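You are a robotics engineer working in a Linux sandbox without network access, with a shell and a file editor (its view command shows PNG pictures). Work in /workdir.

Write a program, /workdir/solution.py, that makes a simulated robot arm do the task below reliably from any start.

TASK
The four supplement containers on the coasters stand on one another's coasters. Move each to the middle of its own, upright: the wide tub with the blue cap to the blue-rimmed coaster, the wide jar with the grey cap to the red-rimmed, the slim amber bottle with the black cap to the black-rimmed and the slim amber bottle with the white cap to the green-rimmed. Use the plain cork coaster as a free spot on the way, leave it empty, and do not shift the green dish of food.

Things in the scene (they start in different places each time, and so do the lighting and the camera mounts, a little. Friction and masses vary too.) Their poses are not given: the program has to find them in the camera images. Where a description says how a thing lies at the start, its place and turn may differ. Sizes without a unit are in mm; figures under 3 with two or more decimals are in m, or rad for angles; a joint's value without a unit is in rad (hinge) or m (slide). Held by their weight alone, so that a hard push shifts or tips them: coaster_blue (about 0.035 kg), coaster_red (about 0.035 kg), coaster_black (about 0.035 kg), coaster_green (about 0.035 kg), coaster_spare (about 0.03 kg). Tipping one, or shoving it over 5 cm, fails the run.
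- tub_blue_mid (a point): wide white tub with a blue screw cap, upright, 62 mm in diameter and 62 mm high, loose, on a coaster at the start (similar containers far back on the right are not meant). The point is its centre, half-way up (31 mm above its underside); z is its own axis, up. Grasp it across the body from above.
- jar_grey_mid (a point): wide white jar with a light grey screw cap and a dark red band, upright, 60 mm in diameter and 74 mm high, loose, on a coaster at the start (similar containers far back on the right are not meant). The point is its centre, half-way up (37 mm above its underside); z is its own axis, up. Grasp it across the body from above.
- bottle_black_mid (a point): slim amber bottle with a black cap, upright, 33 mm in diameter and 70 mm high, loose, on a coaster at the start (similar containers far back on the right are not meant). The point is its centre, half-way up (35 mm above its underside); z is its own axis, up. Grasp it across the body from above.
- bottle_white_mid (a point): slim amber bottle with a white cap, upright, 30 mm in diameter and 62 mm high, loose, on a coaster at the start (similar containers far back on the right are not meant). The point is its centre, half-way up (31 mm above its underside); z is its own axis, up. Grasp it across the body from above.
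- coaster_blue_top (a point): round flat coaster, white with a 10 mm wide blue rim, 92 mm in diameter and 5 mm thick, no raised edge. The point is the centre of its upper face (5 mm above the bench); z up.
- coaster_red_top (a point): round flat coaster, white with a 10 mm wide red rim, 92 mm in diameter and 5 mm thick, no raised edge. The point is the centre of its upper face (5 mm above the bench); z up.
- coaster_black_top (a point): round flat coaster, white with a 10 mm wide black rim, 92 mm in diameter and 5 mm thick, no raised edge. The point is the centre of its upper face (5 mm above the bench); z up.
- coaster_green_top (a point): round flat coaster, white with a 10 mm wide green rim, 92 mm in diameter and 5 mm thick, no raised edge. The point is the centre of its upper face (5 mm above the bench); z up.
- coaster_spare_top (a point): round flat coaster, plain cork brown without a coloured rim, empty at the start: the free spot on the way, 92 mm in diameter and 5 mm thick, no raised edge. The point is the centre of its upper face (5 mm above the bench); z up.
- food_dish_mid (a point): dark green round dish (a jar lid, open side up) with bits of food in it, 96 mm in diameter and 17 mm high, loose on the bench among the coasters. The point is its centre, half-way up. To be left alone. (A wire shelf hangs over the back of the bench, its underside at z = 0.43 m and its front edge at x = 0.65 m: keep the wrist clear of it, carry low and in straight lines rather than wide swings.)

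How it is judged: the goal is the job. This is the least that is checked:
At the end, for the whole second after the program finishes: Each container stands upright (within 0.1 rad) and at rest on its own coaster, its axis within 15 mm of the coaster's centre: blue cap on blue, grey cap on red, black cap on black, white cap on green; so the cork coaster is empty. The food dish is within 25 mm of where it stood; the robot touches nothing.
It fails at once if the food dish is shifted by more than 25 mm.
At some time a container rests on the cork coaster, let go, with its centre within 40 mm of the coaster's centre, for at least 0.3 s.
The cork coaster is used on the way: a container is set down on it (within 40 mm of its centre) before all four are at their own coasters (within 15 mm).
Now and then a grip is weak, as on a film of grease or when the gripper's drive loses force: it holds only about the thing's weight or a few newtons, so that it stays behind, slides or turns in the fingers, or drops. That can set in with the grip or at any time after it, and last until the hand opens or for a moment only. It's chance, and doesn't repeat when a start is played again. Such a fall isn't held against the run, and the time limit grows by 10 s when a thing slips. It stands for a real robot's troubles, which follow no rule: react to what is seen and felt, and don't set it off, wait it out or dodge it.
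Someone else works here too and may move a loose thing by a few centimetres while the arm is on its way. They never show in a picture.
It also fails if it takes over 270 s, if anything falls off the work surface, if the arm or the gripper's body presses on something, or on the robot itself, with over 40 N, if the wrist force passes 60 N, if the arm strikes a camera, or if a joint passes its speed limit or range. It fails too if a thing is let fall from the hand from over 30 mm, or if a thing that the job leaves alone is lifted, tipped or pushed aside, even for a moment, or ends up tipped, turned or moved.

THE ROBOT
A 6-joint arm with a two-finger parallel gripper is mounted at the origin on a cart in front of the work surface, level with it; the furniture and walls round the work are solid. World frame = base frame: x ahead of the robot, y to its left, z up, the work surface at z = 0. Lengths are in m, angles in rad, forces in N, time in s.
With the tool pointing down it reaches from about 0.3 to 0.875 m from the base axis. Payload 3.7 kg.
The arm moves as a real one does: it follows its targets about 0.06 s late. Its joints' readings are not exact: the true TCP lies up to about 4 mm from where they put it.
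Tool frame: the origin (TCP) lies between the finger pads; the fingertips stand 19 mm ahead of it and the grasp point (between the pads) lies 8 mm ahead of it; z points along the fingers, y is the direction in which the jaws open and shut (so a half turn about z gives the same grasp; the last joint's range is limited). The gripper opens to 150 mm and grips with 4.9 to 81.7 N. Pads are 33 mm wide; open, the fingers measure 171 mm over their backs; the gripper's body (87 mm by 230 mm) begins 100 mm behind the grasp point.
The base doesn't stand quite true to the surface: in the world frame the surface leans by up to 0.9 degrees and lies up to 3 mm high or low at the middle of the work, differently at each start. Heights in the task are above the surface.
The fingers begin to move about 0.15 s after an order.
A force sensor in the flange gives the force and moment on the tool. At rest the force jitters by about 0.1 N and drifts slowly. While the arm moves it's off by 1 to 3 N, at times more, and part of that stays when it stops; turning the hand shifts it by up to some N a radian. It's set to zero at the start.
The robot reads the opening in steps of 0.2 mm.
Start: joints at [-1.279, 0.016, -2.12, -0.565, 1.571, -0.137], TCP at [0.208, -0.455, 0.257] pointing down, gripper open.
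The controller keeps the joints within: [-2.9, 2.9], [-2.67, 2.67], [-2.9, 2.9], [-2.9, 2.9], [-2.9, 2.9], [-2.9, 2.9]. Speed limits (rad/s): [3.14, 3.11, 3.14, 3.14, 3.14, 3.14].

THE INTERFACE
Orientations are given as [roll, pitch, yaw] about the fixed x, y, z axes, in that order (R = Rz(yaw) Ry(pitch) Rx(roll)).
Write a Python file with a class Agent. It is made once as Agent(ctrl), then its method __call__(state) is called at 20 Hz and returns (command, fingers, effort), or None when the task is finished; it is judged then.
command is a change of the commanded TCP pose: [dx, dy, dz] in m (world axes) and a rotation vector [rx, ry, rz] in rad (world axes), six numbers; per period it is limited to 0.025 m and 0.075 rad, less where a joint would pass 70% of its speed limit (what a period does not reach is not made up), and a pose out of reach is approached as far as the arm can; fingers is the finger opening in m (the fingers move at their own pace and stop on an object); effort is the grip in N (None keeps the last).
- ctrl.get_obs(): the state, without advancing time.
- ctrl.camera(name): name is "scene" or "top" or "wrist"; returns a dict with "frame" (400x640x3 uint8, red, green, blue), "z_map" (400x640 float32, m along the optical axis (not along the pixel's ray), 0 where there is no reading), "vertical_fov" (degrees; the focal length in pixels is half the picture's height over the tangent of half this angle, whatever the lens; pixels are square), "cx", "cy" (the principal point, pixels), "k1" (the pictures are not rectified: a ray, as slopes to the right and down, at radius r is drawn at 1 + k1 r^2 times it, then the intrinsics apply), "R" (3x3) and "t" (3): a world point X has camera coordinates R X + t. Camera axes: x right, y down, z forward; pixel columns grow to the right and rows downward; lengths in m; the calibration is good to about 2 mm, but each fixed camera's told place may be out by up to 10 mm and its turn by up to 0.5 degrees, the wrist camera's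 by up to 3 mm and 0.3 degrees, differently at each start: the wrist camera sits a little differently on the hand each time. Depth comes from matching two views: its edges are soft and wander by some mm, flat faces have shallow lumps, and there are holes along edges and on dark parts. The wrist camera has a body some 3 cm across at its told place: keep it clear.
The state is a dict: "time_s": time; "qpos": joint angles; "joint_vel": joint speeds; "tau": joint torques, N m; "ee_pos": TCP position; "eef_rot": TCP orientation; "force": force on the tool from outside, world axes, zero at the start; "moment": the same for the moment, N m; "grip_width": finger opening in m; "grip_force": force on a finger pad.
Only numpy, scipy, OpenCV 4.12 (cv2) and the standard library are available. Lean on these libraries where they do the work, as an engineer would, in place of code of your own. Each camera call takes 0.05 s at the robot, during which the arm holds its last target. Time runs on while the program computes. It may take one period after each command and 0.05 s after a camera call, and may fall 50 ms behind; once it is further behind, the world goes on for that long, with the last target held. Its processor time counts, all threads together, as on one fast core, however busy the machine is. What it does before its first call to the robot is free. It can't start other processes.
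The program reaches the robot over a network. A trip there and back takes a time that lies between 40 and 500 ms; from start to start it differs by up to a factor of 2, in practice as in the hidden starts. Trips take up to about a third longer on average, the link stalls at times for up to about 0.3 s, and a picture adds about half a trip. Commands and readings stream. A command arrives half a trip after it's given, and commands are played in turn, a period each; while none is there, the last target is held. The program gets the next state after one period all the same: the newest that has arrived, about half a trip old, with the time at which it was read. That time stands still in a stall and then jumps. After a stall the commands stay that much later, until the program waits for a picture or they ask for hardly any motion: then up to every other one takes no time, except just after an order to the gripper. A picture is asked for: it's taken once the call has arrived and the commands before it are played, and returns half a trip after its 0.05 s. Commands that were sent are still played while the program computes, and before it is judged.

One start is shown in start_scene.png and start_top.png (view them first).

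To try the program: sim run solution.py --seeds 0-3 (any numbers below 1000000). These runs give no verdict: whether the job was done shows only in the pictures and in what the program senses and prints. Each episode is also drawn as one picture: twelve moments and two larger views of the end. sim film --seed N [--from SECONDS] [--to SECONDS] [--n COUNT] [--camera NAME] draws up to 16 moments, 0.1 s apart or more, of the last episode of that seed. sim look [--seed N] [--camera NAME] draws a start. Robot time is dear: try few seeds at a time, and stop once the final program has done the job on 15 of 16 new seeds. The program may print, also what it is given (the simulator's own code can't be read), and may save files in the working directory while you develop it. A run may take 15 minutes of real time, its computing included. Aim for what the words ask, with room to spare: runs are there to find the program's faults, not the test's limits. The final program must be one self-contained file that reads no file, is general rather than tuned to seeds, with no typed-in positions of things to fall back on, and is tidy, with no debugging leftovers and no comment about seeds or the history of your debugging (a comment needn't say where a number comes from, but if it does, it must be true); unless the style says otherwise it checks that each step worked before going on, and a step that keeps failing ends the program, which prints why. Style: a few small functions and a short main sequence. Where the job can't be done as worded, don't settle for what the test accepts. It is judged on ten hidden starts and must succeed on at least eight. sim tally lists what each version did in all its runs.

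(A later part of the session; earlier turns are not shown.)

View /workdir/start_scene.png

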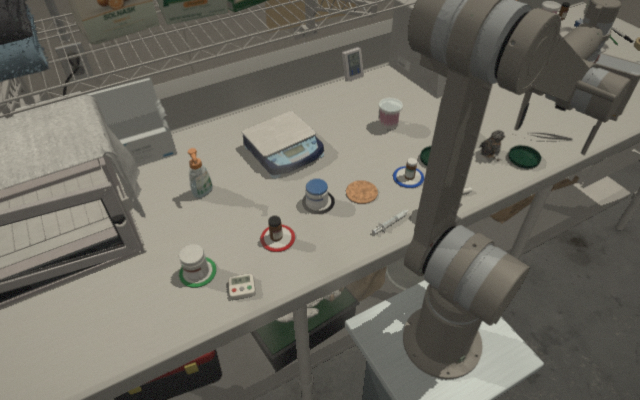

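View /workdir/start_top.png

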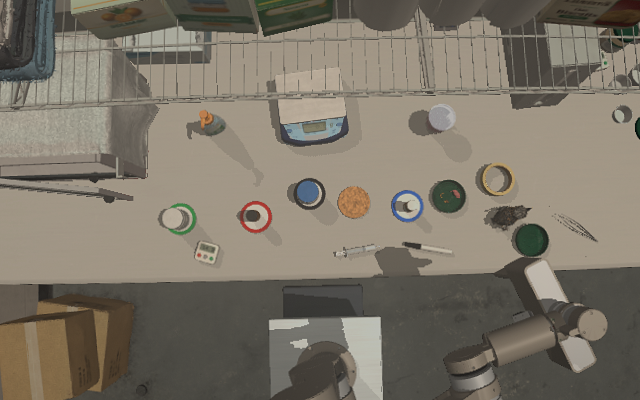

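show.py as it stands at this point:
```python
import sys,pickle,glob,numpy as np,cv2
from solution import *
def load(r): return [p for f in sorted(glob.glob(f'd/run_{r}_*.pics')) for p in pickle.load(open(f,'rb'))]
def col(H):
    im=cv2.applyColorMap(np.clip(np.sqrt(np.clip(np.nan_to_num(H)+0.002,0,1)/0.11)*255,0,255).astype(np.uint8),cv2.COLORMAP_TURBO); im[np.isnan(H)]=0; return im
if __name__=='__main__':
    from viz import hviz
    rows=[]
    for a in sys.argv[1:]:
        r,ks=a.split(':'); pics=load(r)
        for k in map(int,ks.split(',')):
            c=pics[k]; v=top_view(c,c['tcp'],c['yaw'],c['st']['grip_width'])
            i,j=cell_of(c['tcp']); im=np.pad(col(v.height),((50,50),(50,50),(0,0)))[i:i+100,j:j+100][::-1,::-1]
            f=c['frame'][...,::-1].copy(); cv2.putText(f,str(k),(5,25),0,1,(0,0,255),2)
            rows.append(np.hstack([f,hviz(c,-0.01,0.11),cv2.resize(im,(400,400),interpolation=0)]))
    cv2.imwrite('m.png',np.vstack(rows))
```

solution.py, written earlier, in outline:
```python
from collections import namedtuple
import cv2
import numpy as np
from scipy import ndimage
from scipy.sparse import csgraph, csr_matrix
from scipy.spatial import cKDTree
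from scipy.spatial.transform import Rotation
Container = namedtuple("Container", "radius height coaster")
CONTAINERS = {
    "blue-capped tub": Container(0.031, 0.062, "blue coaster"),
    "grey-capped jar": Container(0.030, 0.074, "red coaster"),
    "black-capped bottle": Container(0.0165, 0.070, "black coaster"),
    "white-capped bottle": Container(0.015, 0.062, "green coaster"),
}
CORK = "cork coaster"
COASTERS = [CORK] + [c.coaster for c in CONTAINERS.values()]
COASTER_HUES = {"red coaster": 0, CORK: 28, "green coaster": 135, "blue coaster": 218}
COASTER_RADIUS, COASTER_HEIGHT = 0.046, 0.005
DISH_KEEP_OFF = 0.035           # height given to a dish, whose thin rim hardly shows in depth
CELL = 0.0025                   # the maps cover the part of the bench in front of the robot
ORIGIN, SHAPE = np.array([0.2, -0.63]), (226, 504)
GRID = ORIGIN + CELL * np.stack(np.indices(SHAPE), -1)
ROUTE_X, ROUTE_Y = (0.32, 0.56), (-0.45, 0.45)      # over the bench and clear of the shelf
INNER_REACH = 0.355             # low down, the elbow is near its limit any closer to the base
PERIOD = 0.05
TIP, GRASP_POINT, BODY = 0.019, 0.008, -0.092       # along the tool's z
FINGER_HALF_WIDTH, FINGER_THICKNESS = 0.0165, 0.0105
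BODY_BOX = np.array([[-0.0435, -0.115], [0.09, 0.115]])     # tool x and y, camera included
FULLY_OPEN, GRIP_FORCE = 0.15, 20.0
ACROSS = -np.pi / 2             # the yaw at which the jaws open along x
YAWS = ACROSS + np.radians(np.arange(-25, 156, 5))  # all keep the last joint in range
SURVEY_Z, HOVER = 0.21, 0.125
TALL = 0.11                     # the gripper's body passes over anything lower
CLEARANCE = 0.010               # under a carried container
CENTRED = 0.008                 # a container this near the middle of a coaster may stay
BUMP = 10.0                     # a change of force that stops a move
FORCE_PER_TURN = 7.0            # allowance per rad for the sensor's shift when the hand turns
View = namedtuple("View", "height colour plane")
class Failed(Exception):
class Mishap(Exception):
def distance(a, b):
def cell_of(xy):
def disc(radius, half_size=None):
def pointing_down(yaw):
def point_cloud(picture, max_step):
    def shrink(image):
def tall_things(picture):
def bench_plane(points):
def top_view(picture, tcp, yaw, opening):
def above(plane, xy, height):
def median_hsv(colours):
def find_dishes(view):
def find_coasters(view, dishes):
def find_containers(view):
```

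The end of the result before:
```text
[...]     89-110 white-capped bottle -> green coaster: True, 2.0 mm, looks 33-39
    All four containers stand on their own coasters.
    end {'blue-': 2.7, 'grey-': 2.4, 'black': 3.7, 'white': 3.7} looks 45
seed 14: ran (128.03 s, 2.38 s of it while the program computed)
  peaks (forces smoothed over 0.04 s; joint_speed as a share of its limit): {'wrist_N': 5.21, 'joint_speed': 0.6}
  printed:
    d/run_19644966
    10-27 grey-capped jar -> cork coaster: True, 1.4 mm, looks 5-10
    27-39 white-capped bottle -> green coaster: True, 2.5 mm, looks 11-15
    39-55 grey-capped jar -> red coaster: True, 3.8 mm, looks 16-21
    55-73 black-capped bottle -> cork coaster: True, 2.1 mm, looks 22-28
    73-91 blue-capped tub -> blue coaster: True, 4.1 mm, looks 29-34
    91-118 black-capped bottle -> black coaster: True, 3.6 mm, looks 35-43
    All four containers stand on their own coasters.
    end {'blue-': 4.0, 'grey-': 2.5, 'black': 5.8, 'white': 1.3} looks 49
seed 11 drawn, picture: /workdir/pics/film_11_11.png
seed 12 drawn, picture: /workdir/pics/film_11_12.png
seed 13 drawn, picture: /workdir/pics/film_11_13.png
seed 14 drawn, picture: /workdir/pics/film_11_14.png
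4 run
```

```bash
cd /workdir; rm d/run_189*; for r in 19644143 19644224 19644844 19644966; do echo $r; grep -E "held" d/run_$r.txt | awk '{print}' | sed -E 's/err.*yaw/yaw/; s/F \[.*cpu [0-9.]+//' | cut -c1-140; done;  grep -A1 -E "look (39|4[0-4]) " d/run_19644224.txt; grep -A1 -E "look (1[5-7]|39|4[0-4]) " d/run_19644143.txt; python3 show.py 19644224:40,41 19644143:16,42
```

View /workdir/m.png

```text
19644143
20.0 look 7 tcp [ 0.5492 -0.3578  0.0628] yaw -1.57 w 0.0579 gf 20.0  held [-0.0006  0.0006 -0.0444] gap 0.0105 
23.5 look 8 tcp [ 0.5606 -0.2706  0.0627] yaw -0.17 w 0.0579 gf 20.0  held [-0.0015 -0.0002 -0.045 ] gap 0.0153 
25.8 look 9 tcp [ 0.5397 -0.1642  0.0621] yaw 0.17 w 0.0579 gf 20.0  held [-0.0002 -0.0013 -0.0452] gap 0.0104 
36.7 look 13 tcp [0.4086 0.2168 0.0563] yaw -1.57 w 0.0323 gf 19.7  held [-0.0011 -0.0005 -0.0426] gap 0.0103 
41.1 look 14 tcp [ 0.3611 -0.0295  0.062 ] yaw -0.17 w 0.0323 gf 19.7  held [-0.0011 -0.0027 -0.0427] gap 0.0203 
44.9 look 15 tcp [ 0.4211 -0.2973  0.0898] yaw 0.17 w 0.0323 gf 19.7  held [-0.0009 -0.0022 -0.0431] gap 0.0453 
47.7 look 16 tcp [ 0.5457 -0.3641  0.062 ] yaw 1.05 w 0.0323 gf 19.7  held [ 0.0031 -0.0021 -0.0429] gap 0.0112 
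59.8 look 20 tcp [0.5502 0.0903 0.0542] yaw -1.57 w 0.0608 gf 20.0  held [-0.0014  0.0009 -0.038 ] gap 0.0110 
62.2 look 21 tcp [0.4814 0.1491 0.0541] yaw -2.01 w 0.0608 gf 20.0  held [-0.0027  0.0022 -0.0392] gap 0.0155 
64.0 look 22 tcp [0.4119 0.2163 0.0538] yaw -2.01 w 0.0608 gf 20.0  held [-0.0019  0.0025 -0.0389] gap 0.0115 
74.2 look 26 tcp [0.4637 0.3688 0.0523] yaw -1.57 w 0.0293 gf 19.7  held [-0.0012  0.     -0.0379] gap 0.0110 
77.0 look 27 tcp [0.5213 0.21   0.0538] yaw -2.01 w 0.0293 gf 19.7  held [-0.      0.0013 -0.0389] gap 0.0154 
78.9 look 28 tcp [0.5484 0.0924 0.0542] yaw -2.01 w 0.0293 gf 19.7  held [-0.0003  0.0008 -0.0382] gap 0.0108 
88.8 look 32 tcp [ 0.5394 -0.162   0.0614] yaw -1.57 w 0.0584 gf 19.9  held [-0.0019  0.0006 -0.0439] gap 0.0110 
94.0 look 33 tcp [0.4619 0.0894 0.0901] yaw 0.26 w 0.0584 gf 19.9  held [-0.0017 -0.0018 -0.0449] gap 0.0456 
96.8 look 34 tcp [0.5417 0.2418 0.0597] yaw -0.17 w 0.0584 gf 19.9  held [-0.0013 -0.0016 -0.0447] gap 0.0154 
99.4 look 35 tcp [0.4692 0.3684 0.0592] yaw 0.09 w 0.0584 gf 19.9  held [-0.0014 -0.0015 -0.0446] gap 0.0110 
102.9 look 36 tcp [0.4673 0.3628 0.0586] yaw -2.01 w 0.0584 gf 19.9  held [-0.0023  0.0009 -0.0462] gap 0.0089 
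104.1 look 37 tcp [0.4714 0.3657 0.0585] yaw -2.01 w 0.0584 gf 19.9  held [ 0.0003  0.0022 -0.0432] gap 0.0118 
19644224
15.0 look 7 tcp [0.4813 0.412  0.0575] yaw -1.57 w 0.0291 gf 19.9  held [ 0.      0.0005 -0.0379] gap 0.0114 
17.5 look 8 tcp [0.512  0.2628 0.0597] yaw -2.01 w 0.0291 gf 19.9  held [ 0.0002 -0.0003 -0.039 ] gap 0.0114 
27.8 look 12 tcp [ 0.5315 -0.3687  0.0638] yaw -1.57 w 0.0603 gf 19.9  held [ 0.0001 -0.0001 -0.0378] gap 0.0117 
32.5 look 13 tcp [ 0.3999 -0.1799  0.0606] yaw 0.61 w 0.0603 gf 19.9  held [ 0.0006 -0.0003 -0.0391] gap 0.0155 
35.9 look 14 tcp [0.3594 0.0303 0.0881] yaw -0.09 w 0.0603 gf 19.9  held [-0.0006 -0.0003 -0.039 ] gap 0.0455 
38.8 look 15 tcp [0.4206 0.2703 0.0575] yaw -0.26 w 0.0603 gf 19.9  held [ 0.     -0.0006 -0.0383] gap 0.0160 
42.0 look 16 tcp [0.4873 0.4117 0.0584] yaw -1.57 w 0.0603 gf 19.9  held [ 0.0004  0.0004 -0.0387] gap 0.0114 
50.7 look 20 tcp [0.5112 0.2625 0.0587] yaw -1.57 w 0.0289 gf 20.0  held [ 0.0006 -0.0002 -0.0379] gap 0.0114 
54.2 look 21 tcp [0.4394 0.0602 0.0592] yaw -0.35 w 0.0289 gf 20.0  held [-0.0006 -0.0014 -0.0391] gap 0.0154 
56.6 look 22 tcp [ 0.5606 -0.0586  0.0606] yaw 0.09 w 0.0289 gf 20.0  held [-0.0006 -0.0014 -0.0388] gap 0.0147 
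59.1 look 23 tcp [ 0.5606 -0.2686  0.0625] yaw 0.00 w 0.0289 gf 20.0  held [ 0.0006 -0.0014 -0.039 ] gap 0.0146 
61.1 look 24 tcp [ 0.5304 -0.3696  0.0643] yaw -0.26 w 0.0289 gf 20.0  held [-0.001  -0.0029 -0.0389] gap 0.0109 
62.0 look 25 tcp [ 0.5322 -0.3671  0.0634] yaw -0.26 w 0.0289 gf 20.0  held [-0.001  -0.0004 -0.0392] gap 0.0098 
71.5 look 29 tcp [0.554  0.0622 0.0666] yaw 0.96 w 0.0582 gf 19.9  held [ 0.0017  0.0006 -0.0437] gap 0.0118 
73.8 look 30 tcp [0.5383 0.1494 0.0655] yaw 0.17 w 0.0582 gf 19.9  held [-0.0008  0.0006 -0.0449] gap 0.0152 
75.4 look 31 tcp [0.5138 0.2616 0.0655] yaw 0.17 w 0.0582 gf 19.9  held [-0.0006 -0.     -0.0448] gap 0.0113 
85.2 look 35 tcp [ 0.5025 -0.1737  0.0657] yaw -1.57 w 0.0312 gf 20.0  held [ 0.    -0.    -0.043] gap 0.0105 
88.0 look 36 tcp [ 0.56   -0.06    0.0675] yaw -0.44 w 0.0312 gf 20.0  held [ 0.     -0.0003 -0.0429] gap 0.0175 
90.2 look 37 tcp [0.5518 0.063  0.0662] yaw 0.00 w 0.0312 gf 20.0  held [-0.0018  0.0007 -0.0437] gap 0.0115 
99.6 look 41 tcp [0.5131 0.2594 0.0649] yaw -1.57 w 0.0582 gf 14.3  held [ 0.     -0.     -0.0547] gap 0.0009 
106.7 look 45 tcp [0.5131 0.2581 0.0649] yaw -1.57 w 0.0582 gf 19.9  held [-0.0002  0.0018 -0.044 ] gap 0.0115 
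110.2 look 46 tcp [0.4602 0.0582 0.0648] yaw -0.26 w 0.0582 gf 19.9  held [-0.0002 -0.0019 -0.0452] gap 0.0147 
113.5 look 47 tcp [ 0.5602 -0.0581  0.1366] yaw 0.09 w 0.0582 gf 19.9  held [-0.0014 -0.0019 -0.0453] gap 0.0843 
116.1 look 48 tcp [ 0.5027 -0.1689  0.0675] yaw -0.44 w 0.0582 gf 19.9  held [-0.0016 -0.0022 -0.0451] gap 0.0102 
19644844
18.1 look 7 tcp [ 0.495  -0.2075  0.0607] yaw -1.57 w 0.0317 gf 20.0  held [-0.0021  0.0013 -0.0421] gap 0.0114 
22.4 look 8 tcp [ 0.4329 -0.0879  0.0624] yaw 0.44 w 0.0317 gf 20.0  held [ 0.0021 -0.003  -0.0428] gap 0.0117 
33.2 look 12 tcp [ 0.4525 -0.3275  0.0568] yaw -1.57 w 0.0599 gf 20.0  held [-0.0017  0.0004 -0.038 ] gap 0.0115 
36.4 look 13 tcp [ 0.4987 -0.2029  0.0579] yaw -0.35 w 0.0599 gf 20.0  held [ 0.0004 -0.0014 -0.0392] gap 0.0114 
45.9 look 17 tcp [ 0.4309 -0.0891  0.0614] yaw -1.57 w 0.0321 gf 20.0  held [-0.0003  0.0013 -0.0417] gap 0.0118 
49.1 look 18 tcp [ 0.4003 -0.2113  0.0616] yaw -0.26 w 0.0321 gf 20.0  held [-0.0005 -0.0031 -0.0429] gap 0.0159 
51.7 look 19 tcp [ 0.4507 -0.3315  0.0613] yaw 0.35 w 0.0321 gf 20.0  held [-0.0002 -0.003  -0.043 ] gap 0.0110 
62.7 look 23 tcp [0.4645 0.2338 0.0586] yaw -1.57 w 0.0291 gf 19.9  held [-0.002   0.     -0.0378] gap 0.0116 
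66.5 look 24 tcp [0.362  0.03   0.0591] yaw -0.44 w 0.0286 gf 7.9  held [-0.0017 -0.0022 -0.0394] gap 0.0160 
69.4 look 25 tcp [ 0.4308 -0.0882  0.0581] yaw 0.52 w 0.0286 gf 7.9  held [ 0.0022 -0.0029 -0.0391] gap 0.0110 
80.2 look 29 tcp [0.5235 0.4181 0.0656] yaw -1.83 w 0.0584 gf 20.0  held [-0.0024  0.0012 -0.0434] gap 0.0122 
82.1 look 30 tcp [0.5024 0.3288 0.0649] yaw -1.92 w 0.0584 gf 20.0  held [-0.0024  0.0012 -0.0452] gap 0.0151 
85.5 look 31 tcp [0.4699 0.2362 0.0651] yaw -0.35 w 0.0584 gf 20.0  held [-0.0019 -0.0025 -0.0449] gap 0.0110 
95.3 look 35 tcp [ 0.4288 -0.0887  0.0574] yaw -1.57 w 0.0291 gf 20.0  held [-0.0013 -0.0005 -0.0376] gap 0.0119 
100.0 look 36 tcp [0.3413 0.1505 0.0589] yaw 0.35 w 0.0291 gf 20.0  held [ 0.0002 -0.0021 -0.0385] gap 0.0160 
103.3 look 37 tcp [0.4398 0.3621 0.0597] yaw -0.44 w 0.0291 gf 20.0  held [-0.0011 -0.0021 -0.0385] gap 0.0160 
106.5 look 38 tcp [0.5223 0.4197 0.0597] yaw -1.83 w 0.0291 gf 20.0  held [-0.001  -0.0009 -0.0391] gap 0.0105 
19644966
18.1 look 7 tcp [ 0.4513 -0.1837  0.0637] yaw -1.57 w 0.0575 gf 20.0  held [-0.     -0.0009 -0.0459] gap 0.0099 
21.8 look 8 tcp [ 0.46   -0.2991  0.064 ] yaw 0.09 w 0.0575 gf 20.0  held [-0.0008 -0.0024 -0.0472] gap 0.0129 
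23.8 look 9 tcp [ 0.4515 -0.396   0.065 ] yaw -0.09 w 0.0575 gf 20.0  held [ 0.0004 -0.0025 -0.0471] gap 0.0083 
33.5 look 13 tcp [ 0.5337 -0.0855  0.0577] yaw -1.57 w 0.0293 gf 19.8  held [ 0.     -0.0007 -0.0383] gap 0.0113 
36.2 look 14 tcp [ 0.4494 -0.1855  0.0578] yaw -0.70 w 0.0293 gf 19.8  held [-0.0014 -0.0023 -0.0394] gap 0.0105 
45.5 look 18 tcp [ 0.4507 -0.3932  0.0652] yaw -1.57 w 0.0584 gf 19.9  held [-0.0007  0.0007 -0.045 ] gap 0.0107 
48.9 look 19 tcp [ 0.5607 -0.2107  0.0645] yaw -0.52 w 0.0584 gf 19.9  held [-0.0005 -0.0008 -0.0449] gap 0.0154 
51.5 look 20 tcp [ 0.5323 -0.0836  0.0641] yaw 0.17 w 0.0584 gf 19.9  held [ 0.0002 -0.0007 -0.0452] gap 0.0108 
61.8 look 24 tcp [0.4763 0.0362 0.0604] yaw -1.57 w 0.0323 gf 19.7  held [-0.002   0.0002 -0.0418] gap 0.0119 
65.6 look 25 tcp [ 0.382  -0.1802  0.0654] yaw -0.44 w 0.0323 gf 19.7  held [-0.0028 -0.0014 -0.0435] gap 0.0198 
68.1 look 26 tcp [ 0.4228 -0.2986  0.0618] yaw 0.35 w 0.0323 gf 19.7  held [ 0.0017 -0.0029 -0.0423] gap 0.0161 
70.1 look 27 tcp [ 0.4488 -0.3957  0.063 ] yaw 0.26 w 0.0323 gf 19.7  held [-0.0001 -0.0031 -0.0426] gap 0.0108 
81.8 look 31 tcp [0.5514 0.3693 0.0558] yaw -1.75 w 0.0608 gf 19.9  held [-0.0005  0.0017 -0.038 ] gap 0.0117 
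84.8 look 32 tcp [0.5605 0.1483 0.086 ] yaw -1.66 w 0.0608 gf 19.9  held [-0.0011 -0.0005 -0.039 ] gap 0.0450 
87.6 look 33 tcp [0.4808 0.0433 0.0563] yaw -0.70 w 0.0608 gf 19.9  held [-0.0011 -0.0033 -0.0394] gap 0.0101 
97.7 look 37 tcp [ 0.4475 -0.395   0.0632] yaw -1.57 w 0.0315 gf 20.0  held [-0.0013  0.     -0.0417] gap 0.0120 
101.4 look 38 tcp [ 0.5412 -0.18    0.0627] yaw -0.44 w 0.0315 gf 20.0  held [-0.0013 -0.0009 -0.0424] gap 0.0165 
105.0 look 39 tcp [ 0.4013 -0.0591  0.0601] yaw 0.87 w 0.0315 gf 20.0  held [-0.0003 -0.0016 -0.0429] gap 0.0157 
108.4 look 40 tcp [0.3403 0.2116 0.0579] yaw 0.26 w 0.0315 gf 20.0  held [-0.0009 -0.0011 -0.043 ] gap 0.0154 
111.6 look 41 tcp [0.4409 0.3311 0.0699] yaw -0.70 w 0.0315 gf 20.0  held [ 0.0002 -0.0015 -0.0427] gap 0.0271 
114.5 look 42 tcp [0.5452 0.3713 0.0599] yaw -1.75 w 0.0315 gf 20.0  held [-0.0002  0.0012 -0.0428] gap 0.0110 
95.8 look 39 tcp [0.515  0.2575 0.1351] err [-0.3 -0.3  0.4] yaw -1.57 w 0.1200 gf 0.0 F [-0.3  0.4  0.1] cpu 0.05  
         cork coaster[0.5135 0.262  0.0093] grey-capped jar[0.5126 0.2593 0.0097]
97.4 look 40 tcp [0.5126 0.2593 0.0547] err [-0.  -0.6  0.2] yaw -1.57 w 0.1200 gf 0.0 F [-1.   0.8  0.8] cpu 0.10  
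         cork coaster[0.5132 0.2619 0.0094] grey-capped jar[0.5131 0.2594 0.0099]
99.6 look 41 tcp [0.5131 0.2594 0.0649] err [ 0.7 -0.2  2. ] yaw -1.57 w 0.0582 gf 14.3 F [-1.2  0.7 -0.2] cpu 0.05 held [ 0.     -0.     -0.0547] gap 0.0009 
         cork coaster[0.5134 0.2617 0.0094] grey-capped jar[0.5131 0.2594 0.0102]
102.0 look 42 tcp [0.5131 0.2594 0.1294] err [ 0.1 -0.6  0.4] yaw -1.57 w 0.0901 gf 0.0 F [-1.   0.8 -0.1] cpu 0.05  
         cork coaster[0.5138 0.2619 0.0093] grey-capped jar[0.5138 0.2593 0.0098]
--
102.9 look 43 tcp [0.5138 0.2593 0.1348] err [ 0.3 -0.4  0.9] yaw -1.57 w 0.1198 gf 0.0 F [-1.   1.  -0.2] cpu 0.05  
         cork coaster[0.5135 0.2618 0.0093] grey-capped jar[0.5138 0.2587 0.0097]
104.6 look 44 tcp [0.5138 0.2587 0.0547] err [-0.  -0.6  0.4] yaw -1.57 w 0.1200 gf 0.0 F [-1.   0.4  0.1] cpu 0.05  
         cork coaster[0.5135 0.2618 0.0094] grey-capped jar[0.5131 0.2581 0.0099]
44.9 look 15 tcp [ 0.4211 -0.2973  0.0898] err [ 0.  -0.7  0.5] yaw 0.17 w 0.0323 gf 19.7 F [ 2.5  1.4 -0.3] cpu 0.06 held [-0.0009 -0.0022 -0.0431] gap 0.0453 
         black coaster[ 0.5448 -0.3663  0.0083] black-capped bottle[ 0.4201 -0.2995  0.0467] cork coaster[ 0.5368 -0.1673  0.006 ]
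47.7 look 16 tcp [ 0.5457 -0.3641  0.062 ] err [-0.1  0.1 -0. ] yaw 1.05 w 0.0323 gf 19.7 F [ 2.5  3.4 -0.1] cpu 0.06 held [ 0.0031 -0.0021 -0.0429] gap 0.0112 
         black coaster[ 0.5491 -0.3678  0.0079] black-capped bottle[ 0.5487 -0.3663  0.0191] cork coaster[ 0.5409 -0.1696  0.006 ]
51.1 look 17 tcp [ 0.5457 -0.3641  0.1278] err [ 0.2 -0.6  0.6] yaw 1.05 w 0.0629 gf 0.0 F [2.6 3.4 0.5] cpu 0.06  
         black coaster[ 0.5489 -0.3681  0.0082] black-capped bottle[ 0.5475 -0.3675  0.0081] cork coaster[ 0.5411 -0.1699  0.0063]
--
109.3 look 39 tcp [0.46 0.38 0.21] err [ 0.  -0.3  0.6] yaw -1.57 w 0.1499 gf 0.0 F [-1.9  0.4 -0. ] cpu 0.09  
         blue coaster[0.4062 0.2197 0.0042] grey-capped jar[0.4678 0.367  0.0044] red coaster[0.4673 0.369  0.0042]
111.4 look 40 tcp [0.46 0.21 0.21] err [ 0.1 -0.4  0.7] yaw -1.57 w 0.1499 gf 0.0 F [-1.4  0.5  0.1] cpu 0.05  
         blue coaster[0.4062 0.2194 0.0045] blue-capped tub[0.4094 0.2168 0.0045] green coaster[0.5449 0.0927 0.0051] red coaster[0.4679 0.3677 0.0045] white-capped bottle[0.5405 0.097  0.0049]
113.2 look 41 tcp [0.46 0.04 0.21] err [ 0.2 -0.3  0.7] yaw -1.57 w 0.1499 gf 0.0 F [-1.2  0.7 -0.2] cpu 0.08  
         blue coaster[0.4086 0.217  0.0047] cork coaster[ 0.5384 -0.1572  0.0062] green coaster[0.5457 0.0932 0.0056] white-capped bottle[0.5425 0.095  0.0053]
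115.1 look 42 tcp [ 0.46 -0.13  0.21] err [ 0.  -0.3  0.6] yaw -1.57 w 0.1499 gf 0.0 F [-1.4  0.5  0.6] cpu 0.05  
         cork coaster[ 0.5382 -0.159   0.0067]
117.0 look 43 tcp [ 0.46 -0.3   0.21] err [ 0.2 -0.4  0.5] yaw -1.57 w 0.1499 gf 0.0 F [-1.2  0.3 -0. ] cpu 0.07  
         black coaster[ 0.5464 -0.3589  0.0081] black-capped bottle[ 0.54  -0.36   0.008] cork coaster[ 0.5386 -0.1597  0.0071]
```

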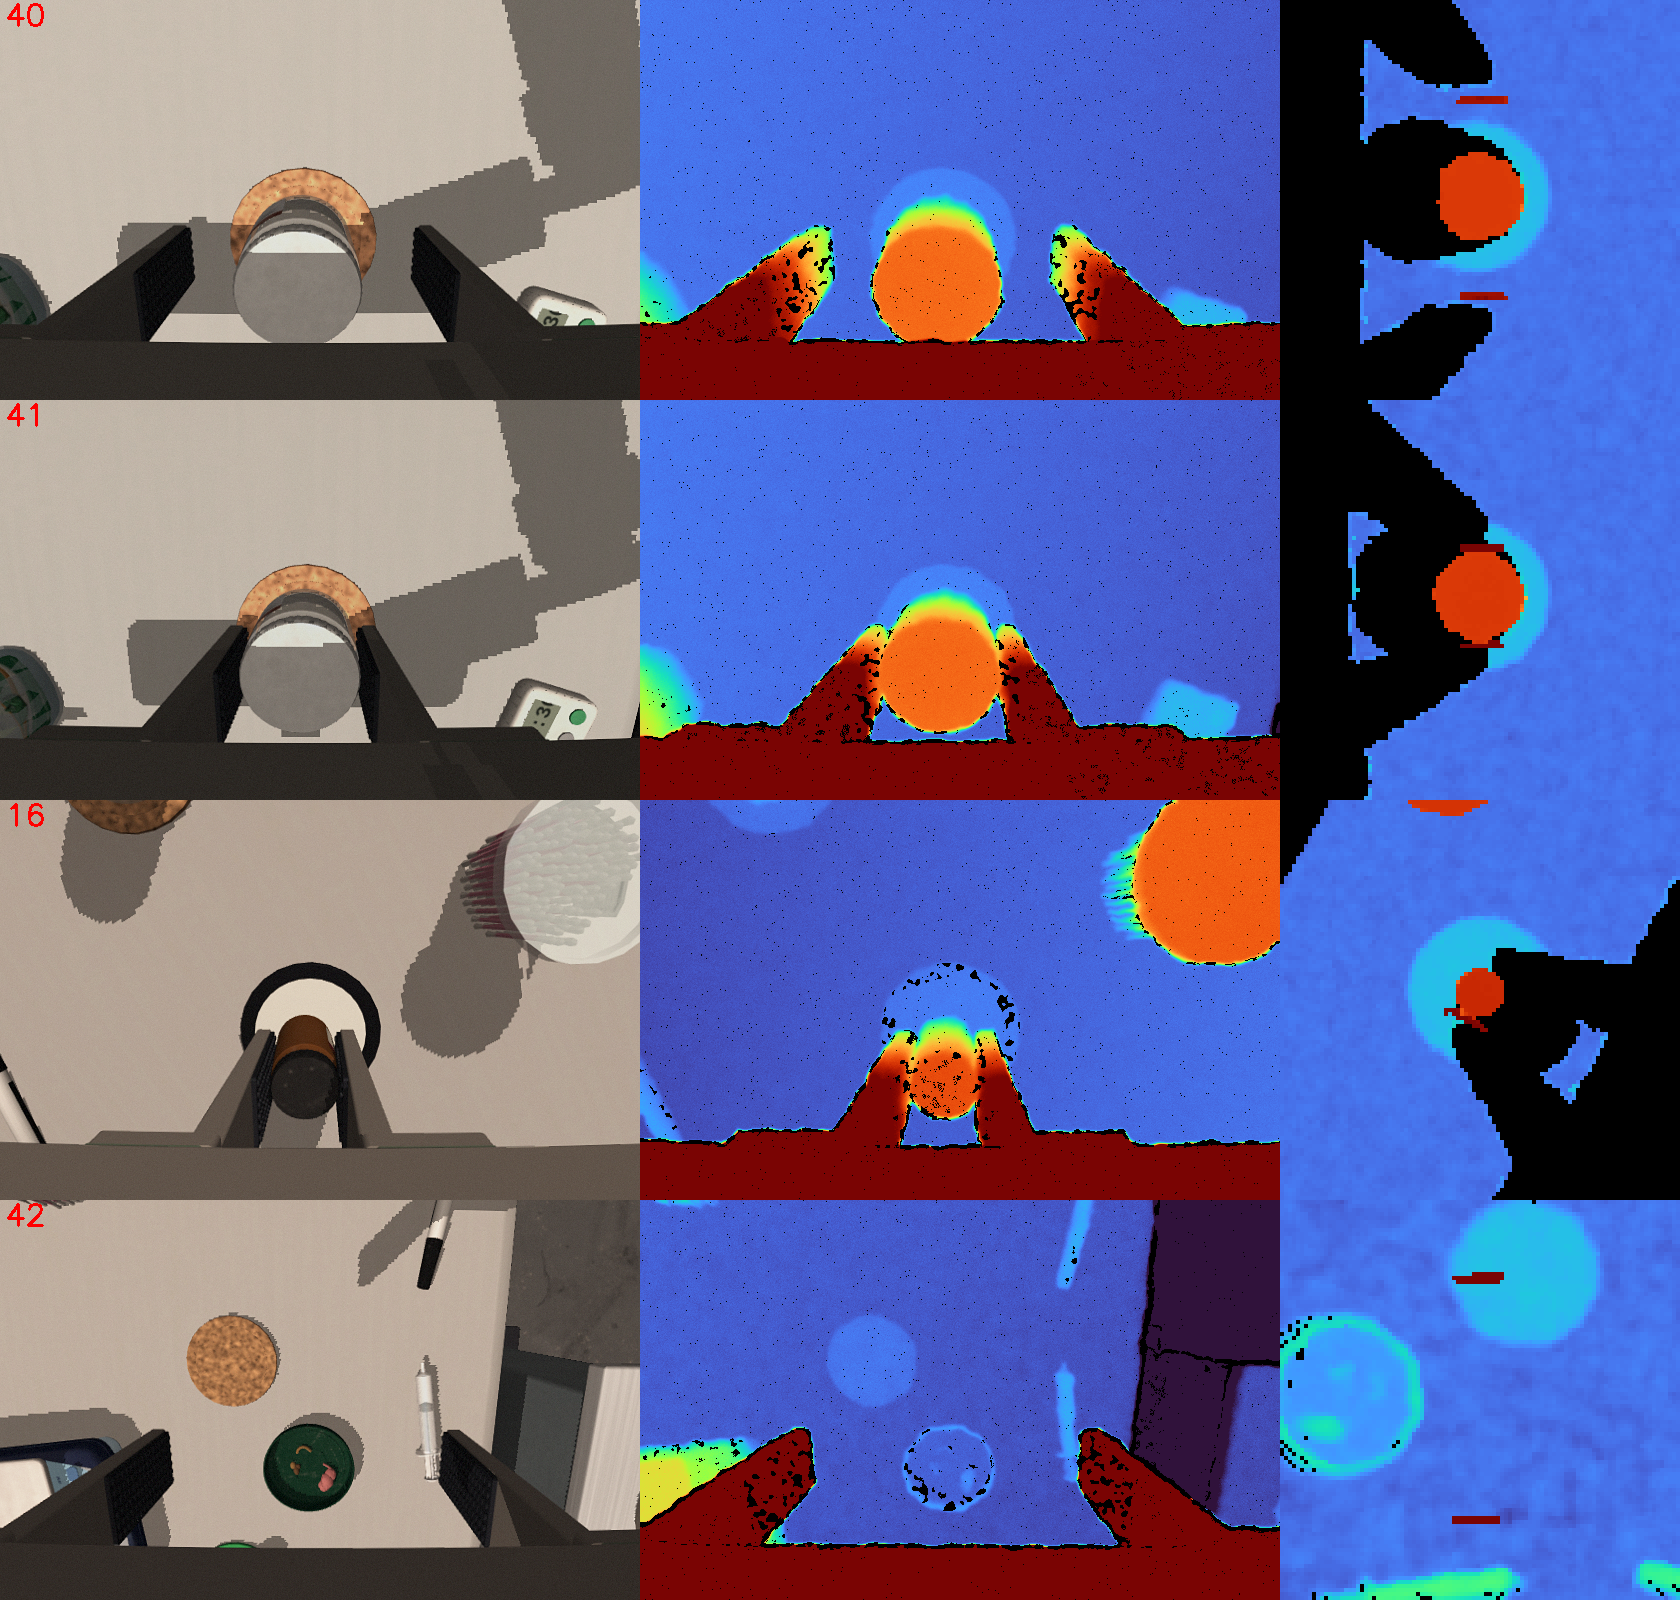

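```bash
cd /workdir; cat > captest.py <<'E'
import solution as S, numpy as np, cv2
from scipy import ndimage
from show import load
from collections import defaultdict
def caps(view,tol,meth):
    labels,_=ndimage.label(cv2.morphologyEx(np.uint8(view.height>0.05),cv2.MORPH_OPEN,S.disc(S.CELL)))
    for n,p,s in S.find_containers(view):
        size=S.CONTAINERS[n]; top=p[2]-S.above(view.plane,p,0)[2]+size.height
        near=S.distance(S.GRID,p)<size.radius+0.008
        cap=ndimage.binary_opening(near&(np.abs(view.height-top)<tol),np.ones((3,3)))
        P=S.GRID[cap]
        if meth=='mec': xy=np.array(cv2.minEnclosingCircle(np.float32(P*1000))[0])/1000
        else: xy=P.mean(0)
        yield n,xy,s
res=defaultdict(lambda: defaultdict(list))
for r in ('19644143','19644224','19644844','19644966'):
    epoch=defaultdict(int)
    for k,c in enumerate(load(r)):
        if c['held']: epoch[c['held']]+=1
        v=S.top_view(c,c['tcp'],c['yaw'],c['st']['grip_width']-(0 if c['held'] else 0.016))
        co=list(S.find_coasters(v,S.find_dishes(v)))
        for m in (('mec',.005),('mec',.002),('cen',.005),('cen',.002)):
            for n,xy,s in caps(v,m[1],m[0]):
                if n==c['held']: continue
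                for cn,cp,cs in co:
                    if S.distance(cp,xy)<0.03: res[m][r,n,epoch[n]].append(np.r_[xy-cp[:2],s,c['tcp'][2],S.distance(xy,c['tcp'])])
for m,d in res.items():
    E=np.vstack([np.c_[np.array(v)[:,:2]-np.median(np.array(v)[:,:2],0),np.array(v)[:,2:]] for v in d.values() if len(v)>2])
    e=np.hypot(E[:,0],E[:,1])*1000
    print(m,len(e),np.percentile(e,[50,90,100]).round(1),'near',np.percentile(e[E[:,4]<0.02],[50,90,100]).round(1),'hi share',np.percentile(e[E[:,2]>0.88],[50,90,100]).round(1))
E
python3 captest.py
```

```text
('mec', 0.005) 137 [1.1 3.  5. ] near [0.8 2.4 3.9] hi share [1.1 3.  4.5]
('mec', 0.002) 137 [1.  2.7 4. ] near [0.7 2.2 3.4] hi share [0.9 2.6 3.8]
('cen', 0.005) 137 [1.1 3.7 7.7] near [0.6 2.8 4.3] hi share [1.  3.  4.7]
('cen', 0.002) 137 [1.  3.5 8. ] near [0.6 2.3 3.9] hi share [0.9 2.8 3.9]
```

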